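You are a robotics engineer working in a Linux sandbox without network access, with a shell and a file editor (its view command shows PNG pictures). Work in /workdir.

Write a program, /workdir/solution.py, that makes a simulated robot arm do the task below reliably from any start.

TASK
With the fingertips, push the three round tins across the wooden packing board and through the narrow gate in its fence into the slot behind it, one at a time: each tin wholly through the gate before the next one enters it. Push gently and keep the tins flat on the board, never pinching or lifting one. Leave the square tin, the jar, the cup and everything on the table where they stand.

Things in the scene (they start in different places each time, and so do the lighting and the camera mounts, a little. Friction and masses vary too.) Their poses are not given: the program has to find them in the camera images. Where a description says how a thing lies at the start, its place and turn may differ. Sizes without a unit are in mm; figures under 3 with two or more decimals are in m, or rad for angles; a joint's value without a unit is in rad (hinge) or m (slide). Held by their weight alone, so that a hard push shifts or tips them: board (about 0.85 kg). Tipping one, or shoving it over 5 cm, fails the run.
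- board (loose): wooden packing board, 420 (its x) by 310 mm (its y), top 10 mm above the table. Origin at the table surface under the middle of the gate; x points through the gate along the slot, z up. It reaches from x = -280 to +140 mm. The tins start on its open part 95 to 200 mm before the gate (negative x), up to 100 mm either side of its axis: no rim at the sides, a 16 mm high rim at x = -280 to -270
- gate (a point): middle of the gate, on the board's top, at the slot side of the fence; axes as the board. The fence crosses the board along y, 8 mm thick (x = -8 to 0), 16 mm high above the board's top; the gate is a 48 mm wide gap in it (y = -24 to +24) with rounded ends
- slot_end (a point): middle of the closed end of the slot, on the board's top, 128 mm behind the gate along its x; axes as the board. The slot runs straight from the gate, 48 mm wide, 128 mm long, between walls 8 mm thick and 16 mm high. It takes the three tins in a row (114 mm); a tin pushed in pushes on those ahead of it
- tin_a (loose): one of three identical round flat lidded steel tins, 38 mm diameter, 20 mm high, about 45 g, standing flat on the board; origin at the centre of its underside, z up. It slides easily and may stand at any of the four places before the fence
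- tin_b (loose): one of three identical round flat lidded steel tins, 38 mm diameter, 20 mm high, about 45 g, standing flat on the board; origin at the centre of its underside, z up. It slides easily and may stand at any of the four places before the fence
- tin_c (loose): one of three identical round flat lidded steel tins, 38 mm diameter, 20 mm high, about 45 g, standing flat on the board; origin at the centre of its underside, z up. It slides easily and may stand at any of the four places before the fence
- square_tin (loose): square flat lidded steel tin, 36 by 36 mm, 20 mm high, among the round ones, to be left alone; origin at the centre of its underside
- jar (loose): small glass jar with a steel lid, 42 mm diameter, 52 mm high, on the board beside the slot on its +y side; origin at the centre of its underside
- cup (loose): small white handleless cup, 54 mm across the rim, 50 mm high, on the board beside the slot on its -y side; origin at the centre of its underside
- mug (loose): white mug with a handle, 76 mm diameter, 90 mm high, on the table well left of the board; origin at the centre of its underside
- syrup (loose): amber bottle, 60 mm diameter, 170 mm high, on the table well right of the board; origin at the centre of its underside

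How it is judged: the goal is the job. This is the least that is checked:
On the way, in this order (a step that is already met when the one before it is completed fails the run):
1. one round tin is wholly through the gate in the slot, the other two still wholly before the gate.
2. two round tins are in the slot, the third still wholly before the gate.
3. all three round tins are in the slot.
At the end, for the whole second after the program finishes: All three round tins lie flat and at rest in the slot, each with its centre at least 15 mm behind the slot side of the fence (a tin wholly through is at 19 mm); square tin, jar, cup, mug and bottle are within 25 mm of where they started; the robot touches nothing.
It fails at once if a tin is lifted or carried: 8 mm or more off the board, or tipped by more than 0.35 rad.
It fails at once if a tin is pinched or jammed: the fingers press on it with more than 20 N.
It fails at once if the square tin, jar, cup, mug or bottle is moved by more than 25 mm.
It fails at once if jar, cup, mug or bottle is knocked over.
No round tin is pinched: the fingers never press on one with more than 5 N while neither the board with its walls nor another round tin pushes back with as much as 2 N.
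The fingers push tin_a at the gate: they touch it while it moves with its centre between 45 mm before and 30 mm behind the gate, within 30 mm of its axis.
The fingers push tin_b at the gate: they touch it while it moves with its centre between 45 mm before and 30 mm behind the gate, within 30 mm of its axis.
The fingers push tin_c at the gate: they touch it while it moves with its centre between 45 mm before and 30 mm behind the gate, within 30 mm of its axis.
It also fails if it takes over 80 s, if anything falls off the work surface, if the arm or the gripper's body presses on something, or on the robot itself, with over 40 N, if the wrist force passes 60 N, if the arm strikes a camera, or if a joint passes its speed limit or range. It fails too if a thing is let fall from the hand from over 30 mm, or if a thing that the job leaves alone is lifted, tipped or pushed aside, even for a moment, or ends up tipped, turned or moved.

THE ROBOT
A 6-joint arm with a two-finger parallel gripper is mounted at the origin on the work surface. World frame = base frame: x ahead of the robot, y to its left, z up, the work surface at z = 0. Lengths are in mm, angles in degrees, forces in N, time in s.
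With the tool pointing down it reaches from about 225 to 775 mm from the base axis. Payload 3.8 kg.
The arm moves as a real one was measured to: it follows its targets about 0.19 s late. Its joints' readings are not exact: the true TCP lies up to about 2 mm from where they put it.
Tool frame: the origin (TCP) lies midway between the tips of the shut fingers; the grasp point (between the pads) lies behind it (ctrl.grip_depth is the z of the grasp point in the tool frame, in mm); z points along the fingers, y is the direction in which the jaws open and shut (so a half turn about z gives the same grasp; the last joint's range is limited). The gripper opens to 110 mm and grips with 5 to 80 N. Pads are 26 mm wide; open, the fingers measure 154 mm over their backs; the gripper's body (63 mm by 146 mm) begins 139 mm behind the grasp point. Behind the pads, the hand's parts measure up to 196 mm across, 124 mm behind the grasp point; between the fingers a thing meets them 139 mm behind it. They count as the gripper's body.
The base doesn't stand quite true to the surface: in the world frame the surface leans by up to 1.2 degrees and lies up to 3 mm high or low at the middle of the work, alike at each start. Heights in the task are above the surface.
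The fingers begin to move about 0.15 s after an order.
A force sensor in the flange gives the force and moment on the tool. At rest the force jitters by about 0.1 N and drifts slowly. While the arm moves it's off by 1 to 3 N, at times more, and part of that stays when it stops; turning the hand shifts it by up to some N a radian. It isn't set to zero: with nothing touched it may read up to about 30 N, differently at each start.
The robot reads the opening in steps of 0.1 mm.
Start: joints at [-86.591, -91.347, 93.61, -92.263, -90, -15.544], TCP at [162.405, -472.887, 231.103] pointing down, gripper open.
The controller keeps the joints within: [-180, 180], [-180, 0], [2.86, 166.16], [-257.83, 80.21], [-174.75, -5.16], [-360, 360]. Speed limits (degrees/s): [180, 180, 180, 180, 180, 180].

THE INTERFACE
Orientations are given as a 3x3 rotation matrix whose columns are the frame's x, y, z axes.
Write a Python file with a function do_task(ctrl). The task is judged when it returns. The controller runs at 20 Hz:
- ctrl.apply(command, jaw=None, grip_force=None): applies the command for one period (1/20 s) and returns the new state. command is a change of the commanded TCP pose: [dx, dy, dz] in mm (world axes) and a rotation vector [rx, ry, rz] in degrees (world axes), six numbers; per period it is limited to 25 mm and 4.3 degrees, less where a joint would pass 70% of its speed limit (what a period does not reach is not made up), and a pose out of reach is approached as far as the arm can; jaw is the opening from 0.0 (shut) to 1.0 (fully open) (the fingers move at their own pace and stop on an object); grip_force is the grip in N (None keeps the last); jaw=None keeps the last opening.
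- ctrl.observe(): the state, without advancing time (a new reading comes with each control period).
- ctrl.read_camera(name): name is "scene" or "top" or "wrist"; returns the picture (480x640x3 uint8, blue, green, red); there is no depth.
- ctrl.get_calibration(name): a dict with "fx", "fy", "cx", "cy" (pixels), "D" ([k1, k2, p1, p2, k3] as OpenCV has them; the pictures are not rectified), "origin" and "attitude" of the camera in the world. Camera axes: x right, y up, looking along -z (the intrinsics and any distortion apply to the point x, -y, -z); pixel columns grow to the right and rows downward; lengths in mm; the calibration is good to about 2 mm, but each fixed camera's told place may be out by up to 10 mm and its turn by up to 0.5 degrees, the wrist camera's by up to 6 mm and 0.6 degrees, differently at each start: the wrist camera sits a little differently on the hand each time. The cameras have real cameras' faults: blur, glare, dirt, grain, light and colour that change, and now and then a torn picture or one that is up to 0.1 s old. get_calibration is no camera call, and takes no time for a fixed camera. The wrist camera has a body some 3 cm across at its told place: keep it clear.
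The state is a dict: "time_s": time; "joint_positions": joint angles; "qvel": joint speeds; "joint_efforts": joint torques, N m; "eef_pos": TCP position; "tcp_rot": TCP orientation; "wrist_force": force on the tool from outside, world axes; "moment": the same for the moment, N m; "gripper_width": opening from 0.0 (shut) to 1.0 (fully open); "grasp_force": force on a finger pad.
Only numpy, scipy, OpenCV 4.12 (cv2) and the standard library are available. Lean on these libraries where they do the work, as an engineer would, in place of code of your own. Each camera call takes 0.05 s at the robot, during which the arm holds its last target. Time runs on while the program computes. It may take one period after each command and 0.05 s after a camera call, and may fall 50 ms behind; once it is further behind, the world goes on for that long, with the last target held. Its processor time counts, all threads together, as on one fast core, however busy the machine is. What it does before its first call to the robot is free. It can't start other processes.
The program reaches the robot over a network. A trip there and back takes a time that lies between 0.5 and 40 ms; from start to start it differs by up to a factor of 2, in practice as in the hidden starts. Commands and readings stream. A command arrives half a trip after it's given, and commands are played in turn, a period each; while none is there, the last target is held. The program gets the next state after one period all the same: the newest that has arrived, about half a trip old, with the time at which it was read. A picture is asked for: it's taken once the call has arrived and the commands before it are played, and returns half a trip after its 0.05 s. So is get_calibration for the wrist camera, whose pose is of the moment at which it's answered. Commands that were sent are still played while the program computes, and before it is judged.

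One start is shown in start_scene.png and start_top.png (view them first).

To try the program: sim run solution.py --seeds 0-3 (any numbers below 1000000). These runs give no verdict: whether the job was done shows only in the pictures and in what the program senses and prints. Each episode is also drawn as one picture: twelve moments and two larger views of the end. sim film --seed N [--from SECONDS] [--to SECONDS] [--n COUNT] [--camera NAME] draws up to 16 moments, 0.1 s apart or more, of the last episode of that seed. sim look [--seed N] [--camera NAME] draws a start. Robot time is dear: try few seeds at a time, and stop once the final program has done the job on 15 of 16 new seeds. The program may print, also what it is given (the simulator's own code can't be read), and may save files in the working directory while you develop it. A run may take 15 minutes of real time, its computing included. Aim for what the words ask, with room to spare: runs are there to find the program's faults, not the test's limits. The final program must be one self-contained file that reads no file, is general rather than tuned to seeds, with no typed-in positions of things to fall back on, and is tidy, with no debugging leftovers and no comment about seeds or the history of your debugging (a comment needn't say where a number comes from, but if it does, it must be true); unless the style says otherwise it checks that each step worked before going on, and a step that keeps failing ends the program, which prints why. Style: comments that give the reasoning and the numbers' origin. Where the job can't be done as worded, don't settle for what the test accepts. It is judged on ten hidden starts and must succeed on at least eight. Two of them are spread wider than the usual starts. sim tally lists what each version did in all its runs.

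View /workdir/start_scene.png

View /workdir/start_top.png

```bash
cd /workdir; ls -la; sim --help; nproc; python3 -V
```

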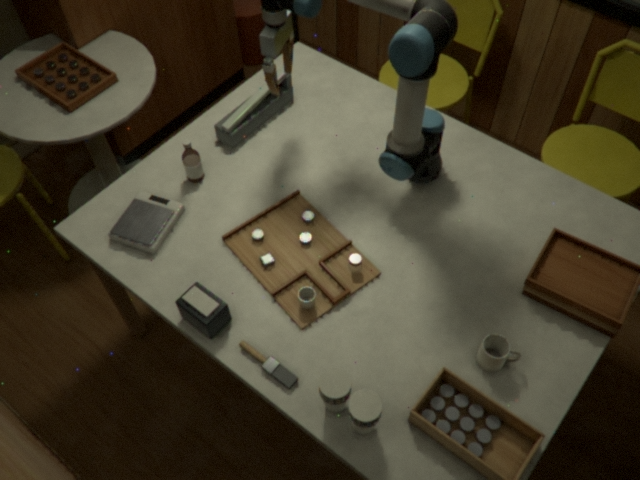

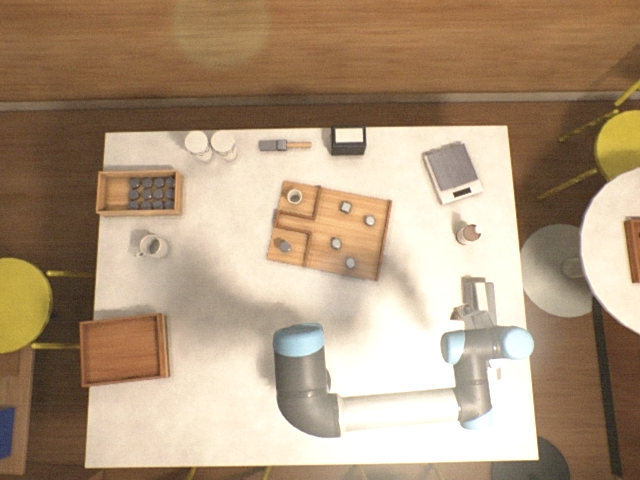

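```text
total 840
drwxr-xr-x  3 agent agent   4096 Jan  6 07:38 .
drwxr-xr-x 23 root  root    4096 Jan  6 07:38 ..
drwxr-xr-x  2 agent agent   4096 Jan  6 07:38 pics
-rw-r--r--  1 agent agent 416322 Jan  1  1970 start_scene.png
-rw-r--r--  1 agent agent 429633 Jan  1  1970 start_top.png
usage: sim [-h] {run,look,film,tally} ...

positional arguments:
  {run,look,film,tally}

options:
  -h, --help            show this help message and exit
4
Python 3.13.15
```

```bash
cd /workdir; for c in run look film tally; do sim $c --help; done; ls pics; python3 -c "import cv2,scipy,numpy;print(cv2.__version__,scipy.__version__,numpy.__version__)"; sim tally
```

```bash
cd /workdir; for s in 1 2 3 4 5 6; do sim look --seed $s --camera top; done; sim look --seed 1 --camera wrist; ls pics
```

```text
usage: sim run [-h] [--seeds SEEDS] [--film] program

positional arguments:
  program

options:
  -h, --help     show this help message and exit
  --seeds SEEDS
  --film
usage: sim look [-h] [--seed SEED] [--camera CAMERA]

options:
  -h, --help       show this help message and exit
  --seed SEED
  --camera CAMERA
usage: sim film [-h] [--seed SEED] [--from START] [--to STOP] [--n N]
                [--camera CAMERA]

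options:
  -h, --help       show this help message and exit
  --seed SEED
  --from START
  --to STOP
  --n N
  --camera CAMERA
usage: sim tally [-h] [program]

positional arguments:
  program

options:
  -h, --help  show this help message and exit
4.12.0 1.16.1 2.3.5
no runs yet
```

```text
picture: /workdir/pics/look_1.png
picture: /workdir/pics/look_2.png
picture: /workdir/pics/look_3.png
picture: /workdir/pics/look_4.png
picture: /workdir/pics/look_5.png
picture: /workdir/pics/look_6.png
picture: /workdir/pics/look_7.png
look_1.png
look_2.png
look_3.png
look_4.png
look_5.png
look_6.png
look_7.png
```

```bash
cd /workdir; python3 -c "
import cv2,numpy as np
I=[cv2.imread(f'pics/look_{i}.png') for i in range(1,8)]
print([i.shape for i in I])
cv2.imwrite('m.png',np.vstack([np.hstack(I[:3]),np.hstack(I[3:6])]))"
```

View /workdir/m.png

View /workdir/pics/look_7.png

```text
[(480, 640, 3), (480, 640, 3), (480, 640, 3), (480, 640, 3), (480, 640, 3), (480, 640, 3), (480, 640, 3)]
```

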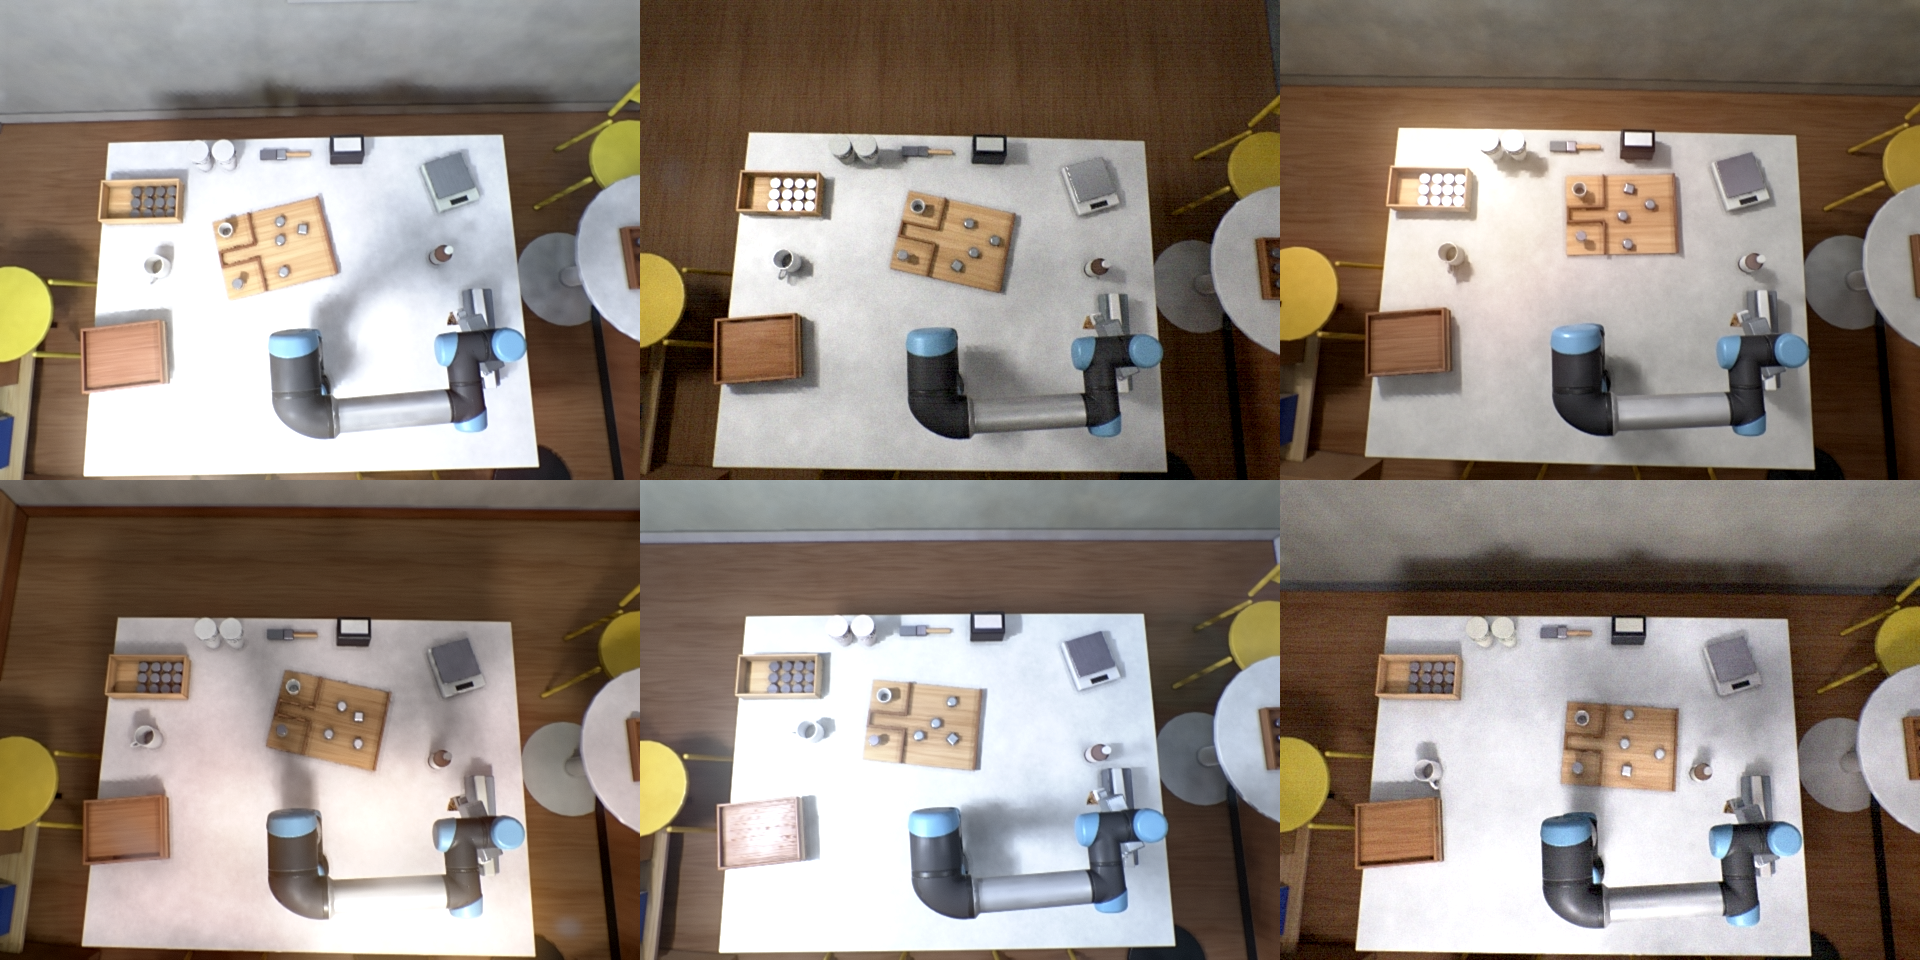

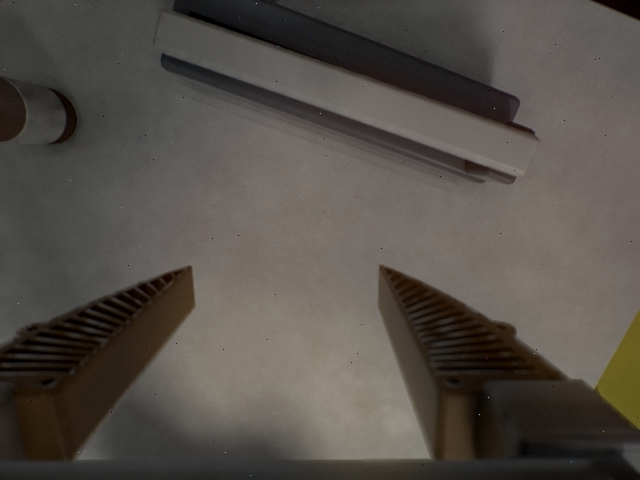

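```bash
cd /workdir; mkdir -p d; cat > probe0.py <<'E'
import numpy as np, cv2, pickle
def do_task(ctrl):
    np.set_printoptions(precision=3,suppress=True)
    s=ctrl.observe(); print(s, ctrl.grip_depth, [a for a in dir(ctrl) if a[0]!='_'])
    for n in ['top','scene','wrist']:
        c=ctrl.get_calibration(n); print(n,c)
    R=np.array(s['tcp_rot']);print(R.T@(np.array(c['origin'])-s['eef_pos']), R.T@np.array(c['attitude']))
    for i in range(30): s=ctrl.apply([0]*6,jaw=0.0)
    cv2.imwrite('d/shut.png',ctrl.read_camera('wrist'))
    cv2.imwrite('d/shut_s.png',ctrl.read_camera('scene'))
    print(s)
E
sim run probe0.py --seeds 1
```

```text
seed 1: ran (2.93 s)
  peaks (forces smoothed over 0.04 s; joint_speed as a share of its limit): {'wrist_N': 0.02, 'joint_speed': 0.0}
  printed:
    {'time_s': 0.0, 'joint_positions': array([-86.591, -91.346,  93.61 , -92.264, -90.   , -15.544]), 'qvel': array([ 0.01 ,  0.017, -0.017, -0.028,  0.062,  0.035]), 'joint_efforts': array([ -0.391, -23.112, -24.584,  -2.857,  -0.001,   0.02 ]), 'eef_pos': array([ 162.403, -472.89 ,  231.101]), 'tcp_rot': array([[-0.325,  0.946, -0.   ],
           [ 0.946,  0.325, -0.   ],
           [-0.   , -0.   , -1.   ]]), 'wrist_force': array([ 1.155, -8.312, -3.648]), 'moment': array([-0.096, -0.004, -0.01 ]), 'grasp_force': 0.0, 'gripper_width': 1.0005067873303166} -18.9 ['Unreachable', 'apply', 'get_calibration', 'grip_depth', 'observe', 'read_camera']
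    top {'fx': 434.11, 'fy': 433.57, 'cx': 315.58, 'cy': 241.48, 'D': array([-0.055,  0.062, -0.   ,  0.002, -0.021]), 'origin': array([ 197.506,  -42.495, 1618.524]), 'attitude': array([[-0.02 ,  0.98 , -0.2  ],
           [-1.   , -0.023, -0.015],
           [-0.02 ,  0.199,  0.98 ]])}
    scene {'fx': 608.5333333333333, 'fy': 608.5333333333333, 'cx': 325.76666666666665, 'cy': 255.5, 'D': array([-0.001,  0.   ,  0.   ,  0.   ,  0.   ]), 'origin': array([1308.38 ,  637.625, 1582.835]), 'attitude': array([[-0.645, -0.636,  0.423],
           [ 0.764, -0.543,  0.348],
           [ 0.008,  0.548,  0.836]])}
    wrist {'fx': 393.1, 'fy': 392.61, 'cx': 321.73, 'cy': 241.0, 'D': array([-0.054,  0.059, -0.001, -0.   , -0.02 ]), 'origin': array([ 170.518, -553.025,  453.007]), 'attitude': array([[-0.946,  0.316,  0.076],
           [-0.325, -0.919, -0.222],
           [-0.   , -0.234,  0.972]])}
    [ -78.427  -18.353 -221.905] [[-0.001 -0.972 -0.234]
     [-1.     0.001 -0.   ]
     [ 0.     0.234 -0.972]]
    {'time_s': 1.5083, 'joint_positions': array([-86.591, -91.346,  93.611, -92.264, -90.   , -15.545]), 'qvel': array([ 0.002, -0.028,  0.037, -0.033,  0.002,  0.028]), 'joint_efforts': array([ -0.404, -23.125, -24.591,  -2.871,  -0.015,   0.011]), 'eef_pos': array([ 162.403, -472.885,  231.096]), 'tcp_rot': array([[-0.325,  0.946, -0.   ],
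           [ 0.946,  0.325,  0.   ],
           [ 0.   , -0.   , -1.   ]]), 'wrist_force': array([ 1.122, -8.228, -3.358]), 'moment': array([-0.103, -0.012, -0.013]), 'grasp_force': 0.0, 'gripper_width': 0.004018099547511312}
seed 1 drawn, picture: /workdir/pics/film_1_1.png
1 run
```

```bash
cd /workdir; python3 -c "
import cv2,numpy as np
a=cv2.imread('d/shut.png');b=cv2.imread('d/shut_s.png')[0:160,200:360]
cv2.imwrite('m.png',np.hstack([cv2.resize(a,None,fx=1.5,fy=1.5),cv2.resize(b,(720,720),interpolation=cv2.INTER_CUBIC)]))"
```

View /workdir/m.png

View /workdir/pics/film_1_1.png

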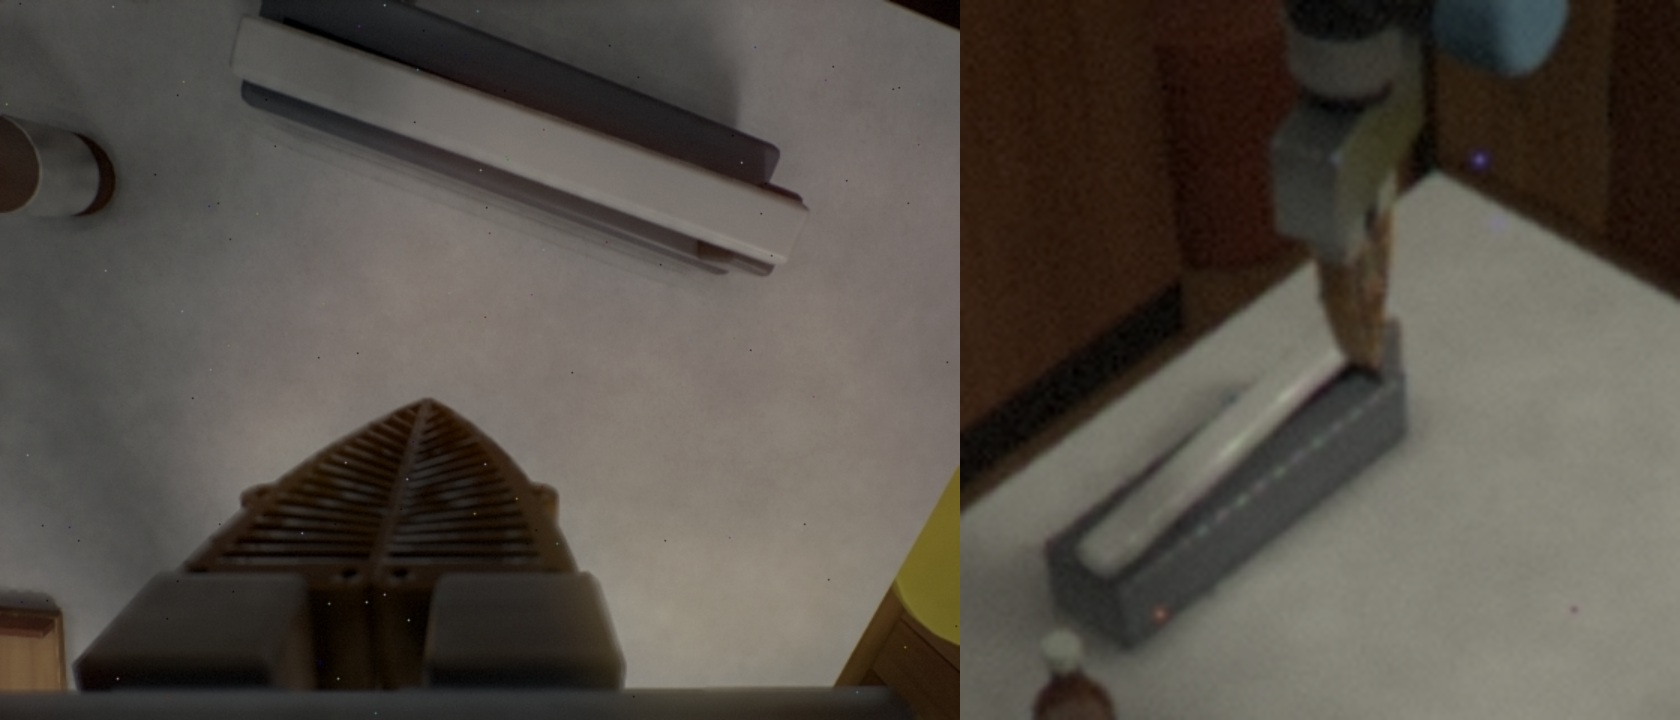

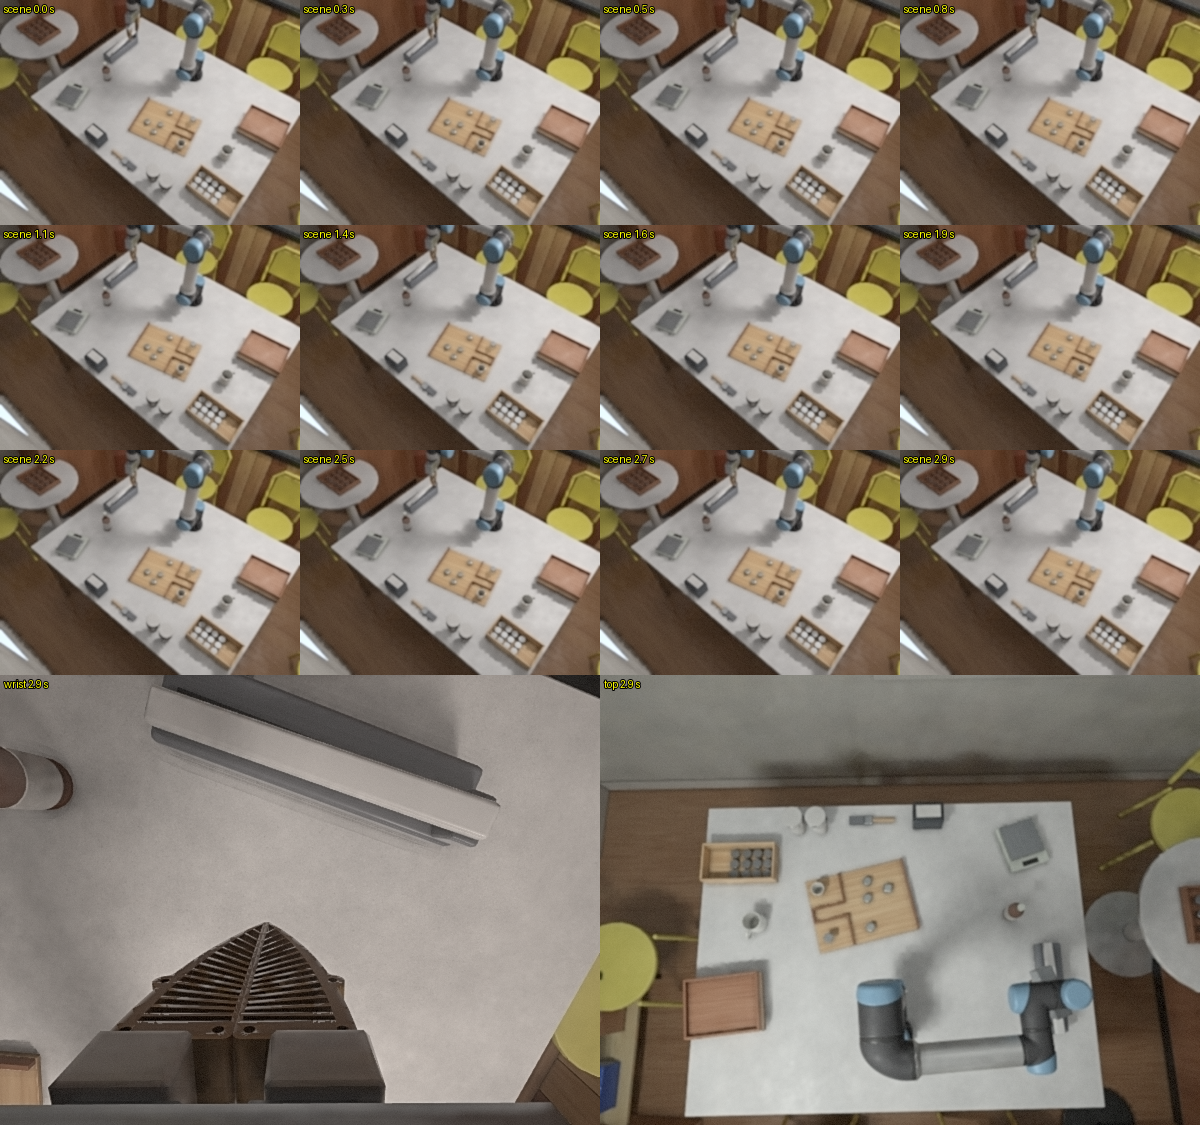

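```bash
cd /workdir; cat > base.py <<'E'
import numpy as np, cv2
from scipy.spatial.transform import Rotation as Rot
FLIP=np.diag([1.,-1,-1])
class Cam:
    def __init__(s,c,R=None,o=None):
        s.c=c; s.R=np.array(c['attitude'])@FLIP if R is None else R; s.o=np.array(c['origin'],float) if o is None else o
    def project(s,P):
        q=(P-s.o)@s.R; x=q[...,0]/q[...,2]; y=q[...,1]/q[...,2]
        k1,k2,p1,p2,k3=s.c['D']; r=np.minimum(x*x+y*y,1.5); f=1+r*(k1+r*(k2+r*k3))
        return np.stack([s.c['fx']*(x*f+2*p1*x*y+p2*(r+2*x*x))+s.c['cx'], s.c['fy']*(y*f+p1*(r+2*y*y)+2*p2*x*y)+s.c['cy']],-1)
def coarse(img,cam):
    st=5.
    xs=np.arange(0,1000,st); ys=np.arange(-600,600,st)
    X,Y=np.meshgrid(xs,ys); uv=cam.project(np.stack([X,Y,X*0+10],-1)).astype(np.float32)
    m=cv2.remap(cv2.GaussianBlur(img,(0,0),0.8),uv[...,0],uv[...,1],cv2.INTER_LINEAR).astype(np.float32)+5
    w=np.clip((m[...,2]-m[...,0])/(m[...,2]+m[...,0]),-0.1,0.3)
    g=np.arange(-60,61)*st; U,V=np.meshgrid(g,g); best=[]
    for a in np.radians(np.arange(0,180,3)):
        u=U*np.cos(a)+V*np.sin(a); v=-U*np.sin(a)+V*np.cos(a)
        d=np.maximum(abs(u)-210,abs(v)-155)
        i=((d<0)&(d>-30)).astype(np.float32); o=((d>0)&(d<30)).astype(np.float32)
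        r=cv2.filter2D(w,-1,i/i.sum()-o/o.sum())
        _,mx,_,(c,rw)=cv2.minMaxLoc(r); best.append((mx,xs[c],ys[rw],a))
    return max(best)
def toolR(h):
    c,s=np.cos(h),np.sin(h)
    return np.array([[-c,-s,0],[-s,c,0],[0,0,-1.]])
class Arm:
    def __init__(a,ctrl):
        a.c=ctrl; a.s=ctrl.observe(); a.p=np.array(a.s['eef_pos']); a.R=np.array(a.s['tcp_rot']); a.h=np.arctan2(-a.R[1,0],-a.R[0,0]); a.jaw=None
    def step(a,p,h):
        R=toolR(h); a.s=a.c.apply(np.r_[p-a.p,Rot.from_matrix(R@a.R.T).as_rotvec(degrees=True)],jaw=a.jaw); a.p=np.array(p,float);a.R=R;a.h=h
    def move(a,p,h,v=300,w=75):
        p=np.array(p,float);p0=a.p.copy();h0=a.h
        T=max(1.5*np.linalg.norm(p-p0)/v,1.5*np.degrees(abs(h-h0))/w,0.3); n=int(np.ceil(T*20))
        for i in range(1,n+1):
            t=i/n;t=t*t*(3-2*t); a.step(p0+(p-p0)*t,h0+(h-h0)*t)
    def wait(a,n):
        for i in range(n): a.step(a.p,a.h)
E
cat > t0.py <<'E'
from base import *
import time
c={'fx': 434.11, 'fy': 433.57, 'cx': 315.58, 'cy': 241.48, 'D': [-0.055,  0.062, -0.   ,  0.002, -0.021], 'origin': [ 197.506,  -42.495, 1618.524], 'attitude': [[-0.02 ,  0.98 , -0.2  ],[-1.   , -0.023, -0.015],[-0.02 ,  0.199,  0.98 ]]}
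for f in [f'pics/look_{i}.png' for i in range(1,7)]+['start_top.png']:
    t=time.time();r=coarse(cv2.imread(f),Cam(c));print(r[:3],np.degrees(r[3]),time.time()-t)
E
python3 t0.py
cat base.py > probe1.py; cat >> probe1.py <<'E'
import pickle
def do_task(ctrl):
    np.set_printoptions(precision=2,suppress=True,linewidth=150)
    A=Arm(ctrl); D={'views':[]}
    D['topc']=ctrl.get_calibration('top'); D['top']=ctrl.read_camera('top'); D['s0']=A.s; D['wc']=ctrl.get_calibration('wrist')
    _,x,y,a=coarse(D['top'],Cam(D['topc']))
    ex=np.array([np.cos(a),np.sin(a),0]);ey=np.array([-np.sin(a),np.cos(a),0]);g=np.array([x,y,0])+70*ex
    D['coarse']=(g,a)
    def W(x,y,z): return g+x*ex+y*ey+[0,0,z]
    def snap():
        tr=[]
        for i in range(10): A.wait(1); tr.append(np.linalg.norm(A.s['eef_pos']-A.p))
        im=ctrl.read_camera('wrist'); c=ctrl.get_calibration('wrist'); A.wait(1)
        D['views'].append((im,A.s,c)); R=A.s['tcp_rot']
        print(A.s['time_s'],np.array(tr),R.T@(c['origin']-A.s['eef_pos']),A.s['joint_positions'])
    A.move(W(-90,40,235),a-np.pi/2); snap()
    A.move(W(-160,0,200),a); snap()
    A.jaw=0.2
    A.move(W(-90,-40,150),a+np.pi/2); snap()
    A.move(W(-200,0,120),a); snap()
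    A.move(W(-100,0,70),a); snap()
    A.move(W(-45,0,35),a); snap()
    f0=A.s['wrist_force'].copy(); log=[]
    for i in range(100):
        A.step(A.p-[0,0,0.5],A.h); f=A.s['wrist_force']-f0; log.append((A.p[2],A.s['eef_pos'][2],*f))
        if f[2]>3: break
    for i in range(8):
        A.step(A.p+[0,0,0.5],A.h); f=A.s['wrist_force']-f0; log.append((A.p[2],A.s['eef_pos'][2],*f))
    print(np.array(log)[-22:]); D['log']=log
    A.move(A.p+[0,0,6],a); snap()
    pickle.dump(D,open(f'd/p1_{int(x)}_{int(y)}.pkl','wb'))
E
sim run probe1.py --seeds 1-3
```

```text
(0.16967736184597015, np.float64(505.0), np.float64(140.0)) 102.0 0.1653749942779541
(0.2212967425584793, np.float64(530.0), np.float64(-5.0)) 75.0 0.16793441772460938
(0.19445110857486725, np.float64(630.0), np.float64(-120.0)) 90.0 0.16856122016906738
(0.20843616127967834, np.float64(535.0), np.float64(-65.0)) 75.0 0.16805315017700195
(0.12518328428268433, np.float64(520.0), np.float64(105.0)) 84.0 0.16286873817443848
(0.2166508585214615, np.float64(430.0), np.float64(-105.0)) 84.0 0.16549968719482422
(0.15704967081546783, np.float64(570.0), np.float64(-70.0)) 78.0 0.1566939353942871
seed 1: ran (18.73 s, 0.16 s of it while the program computed)
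  peaks (forces smoothed over 0.04 s; joint_speed as a share of its limit): {'wrist_N': 14.59, 'joint_speed': 0.44}
  printed:
    4.1833 [5.29 3.35 2.06 1.24 0.75 0.44 0.26 0.16 0.09 0.05] [ -78.42  -18.37 -221.9 ] [ -2.66 -93.04  94.66 -91.62 -90.   -14.65]
    6.5917 [2.26 1.42 0.87 0.52 0.31 0.19 0.11 0.07 0.04 0.02] [ -78.43  -18.36 -221.91] [  -9.    -86.66   93.39  -96.73  -90.   -110.99]
    9.0583 [2.32 1.46 0.89 0.54 0.32 0.19 0.11 0.06 0.04 0.02] [ -78.43  -18.36 -221.9 ] [  -0.54  -80.43   93.82 -103.39  -90.   -192.54]
    11.525 [2.94 1.85 1.13 0.68 0.42 0.24 0.15 0.08 0.05 0.04] [ -78.44  -18.35 -221.91] [ -13.07  -83.47  101.9  -108.43  -90.   -115.08]
    12.7417 [19.24 12.21  7.51  4.55  2.7   1.61  0.96  0.57  0.33  0.2 ] [ -78.39  -18.35 -221.92] [  -2.61  -82.06  108.18 -116.12  -90.   -104.61]
    13.7083 [23.04 14.89  9.28  5.62  3.36  2.    1.18  0.7   0.41  0.25] [ -78.39  -18.36 -221.93] [   3.42  -79.27  110.67 -121.4   -90.    -98.58]
    [[17.5  19.4  -0.05 -0.2   0.45]
     [17.   18.89  0.    0.27  0.22]
     [16.5  18.4  -0.33 -0.19  0.1 ]
     [16.   17.9  -0.39  0.06 -0.12]
     [15.5  17.4  -0.51  0.25 -0.11]
     [15.   16.9  -0.86  0.24 -0.06]
     [14.5  16.4  -0.49  0.78 -0.13]
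     [14.   15.9  -0.2   0.62 -0.14]
     [13.5  15.4  -1.09  0.39  0.08]
     [13.   14.9  -0.72  0.81 -0.13]
     [12.5  14.4  -0.83  0.25  0.46]
     [12.   13.9  -0.63 -0.31  0.54]
     [11.5  13.41 -0.72 -0.47  0.91]
     [11.   13.01 -2.03 -0.87  5.49]
     [11.5  12.7  -3.56 -0.3  10.02]
     [12.   12.49 -5.35 -0.76 13.85]
     [12.5  12.44 -5.77 -0.69 14.9 ]
     [13.   12.52 -5.37 -0.46 13.26]
     [13.5  12.68 -4.53 -0.55 10.34]
     [14.   12.86 -3.37 -0.57  7.34]
     [14.5  13.11 -2.04 -0.33  3.6 ]
     [15.   13.39 -1.07 -0.32  0.87]]
    17.425 [2.57 1.67 1.03 0.63 0.37 0.22 0.12 0.07 0.05 0.03] [ -78.43  -18.35 -221.9 ] [   3.43  -78.18  111.74 -123.56  -90.    -98.57]
seed 2: ran (18.08 s, 0.17 s of it while the program computed)
  peaks (forces smoothed over 0.04 s; joint_speed as a share of its limit): {'wrist_N': 10.31, 'joint_speed': 0.44}
  printed:
    3.5917 [5.94 3.73 2.28 1.39 0.83 0.5  0.29 0.17 0.11 0.07] [ -78.43  -18.37 -221.89] [-20.14 -90.89  92.59 -91.7  -90.    -8.14]
    6.0 [2.1  1.32 0.81 0.48 0.29 0.16 0.11 0.06 0.05 0.03] [ -78.44  -18.36 -221.9 ] [ -27.03  -85.53   92.19  -96.65  -90.   -105.02]
    8.4 [2.27 1.42 0.87 0.53 0.32 0.19 0.12 0.07 0.04 0.03] [ -78.44  -18.36 -221.89] [ -18.99  -78.43   91.41 -102.98  -90.   -186.98]
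    10.8083 [2.88 1.8  1.1  0.66 0.4  0.23 0.13 0.08 0.05 0.03] [ -78.45  -18.35 -221.89] [ -31.21  -82.92  101.28 -108.36  -90.   -109.22]
    12.0167 [17.96 11.35  6.95  4.18  2.49  1.48  0.88  0.51  0.31  0.18] [ -78.4   -18.36 -221.92] [ -20.6   -80.22  106.   -115.78  -90.    -98.61]
    12.975 [21.56 13.84  8.55  5.16  3.08  1.83  1.09  0.64  0.38  0.23] [ -78.39  -18.35 -221.92] [ -14.68  -76.83  107.6  -120.76  -90.    -92.68]
    [[16.5  18.31  0.23  0.15 -0.34]
     [16.   17.81  0.54  0.42 -0.16]
     [15.5  17.32  0.11  0.6  -0.31]
     [15.   16.81  0.38  0.32  0.01]
     [14.5  16.31 -0.    0.48 -0.14]
     [14.   15.82  0.32  0.96 -0.03]
     [13.5  15.31  0.02  0.77  0.21]
     [13.   14.81 -0.19  0.87 -0.22]
     [12.5  14.31  0.58  0.58 -0.05]
     [12.   13.81  0.32  0.42 -0.32]
     [11.5  13.32  0.52  1.08  0.39]
     [11.   12.81  0.61  1.09  0.14]
     [10.5  12.32  1.12  0.76  0.33]
     [10.   11.84 -0.13  0.63  3.08]
     [10.5  11.49 -1.59  1.06  7.16]
     [11.   11.29 -3.15  1.64 10.28]
     [11.5  11.27 -3.35  1.58 10.79]
     [12.   11.37 -2.48  1.64  9.02]
     [12.5  11.53 -2.06  0.9   6.32]
     [13.   11.75 -0.86  1.06  2.98]
     [13.5  12.01 -0.06  1.17  0.81]
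     [14.   12.34  0.06  1.07 -0.08]]
    16.7833 [2.41 1.54 0.94 0.57 0.34 0.21 0.12 0.07 0.04 0.03] [ -78.44  -18.35 -221.89] [ -14.67  -75.71  108.72 -123.01  -90.    -92.67]
seed 3: ran (16.25 s, 0.17 s of it while the program computed)
  peaks (forces smoothed over 0.04 s; joint_speed as a share of its limit): {'wrist_N': 7.73, 'joint_speed': 0.43}
  printed:
    3.5917 [6.28 3.96 2.43 1.46 0.88 0.52 0.32 0.19 0.12 0.08] [ -78.42  -18.37 -221.9 ] [-25.89 -77.33  77.53 -90.2  -90.   -25.89]
    6.0083 [2.26 1.42 0.87 0.53 0.32 0.18 0.11 0.07 0.04 0.03] [ -78.43  -18.36 -221.91] [ -29.91  -68.99   71.69  -92.7   -90.   -119.91]
    8.425 [2.41 1.51 0.93 0.55 0.33 0.19 0.11 0.07 0.05 0.03] [ -78.43  -18.35 -221.9 ] [ -22.87  -65.32   73.8   -98.49  -90.   -202.86]
    10.8417 [3.06 1.92 1.16 0.7  0.4  0.25 0.14 0.08 0.06 0.03] [ -78.44  -18.35 -221.91] [ -32.92  -65.55   78.61 -103.06  -90.   -122.93]
    12.0583 [19.14 12.08  7.37  4.45  2.69  1.58  0.92  0.55  0.33  0.18] [ -78.4   -18.36 -221.93] [ -25.12  -67.46   89.04 -111.58  -90.   -115.12]
    13.025 [22.98 14.75  9.06  5.45  3.3   1.94  1.14  0.68  0.4   0.23] [ -78.38  -18.36 -221.94] [ -20.45  -66.8    93.69 -116.89  -90.   -110.45]
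    [[34.5  35.02 -0.54 -0.12 -0.2 ]
     [34.   34.99 -0.59 -0.25  0.24]
     [33.5  34.83  0.    0.13  0.2 ]
     [33.   34.56 -0.32 -0.07  0.37]
     [32.5  34.19 -0.72 -0.78  0.13]
     [32.   33.78 -0.41  0.38  0.25]
     [31.5  33.33  0.54  0.03  0.34]
     [31.   32.86 -0.43 -0.02  0.49]
     [30.5  32.37 -0.1  -0.14  0.36]
     [30.   31.88  0.22  0.19  0.13]
     [29.5  31.43 -0.34  0.55  1.43]
     [29.   31.05 -0.24  0.21  3.51]
     [29.5  30.7  -0.82  0.64  5.79]
     [30.   30.41 -1.57  0.98  7.49]
     [30.5  30.34 -2.05  0.67  8.25]
     [31.   30.43 -1.74  0.43  7.75]
     [31.5  30.6  -1.65  0.54  6.04]
     [32.   30.84 -1.12  0.89  4.66]
     [32.5  31.14 -1.19  0.79  2.9 ]
     [33.   31.46 -1.    0.46  1.88]]
    14.9417 [2.57 1.67 1.01 0.61 0.36 0.21 0.13 0.07 0.05 0.03] [ -78.43  -18.35 -221.9 ] [ -20.45  -67.04   93.39 -116.36  -90.   -110.45]
seed 1 drawn, picture: /workdir/pics/film_4_1.png
seed 2 drawn, picture: /workdir/pics/film_4_2.png
seed 3 drawn, picture: /workdir/pics/film_4_3.png
3 run
```

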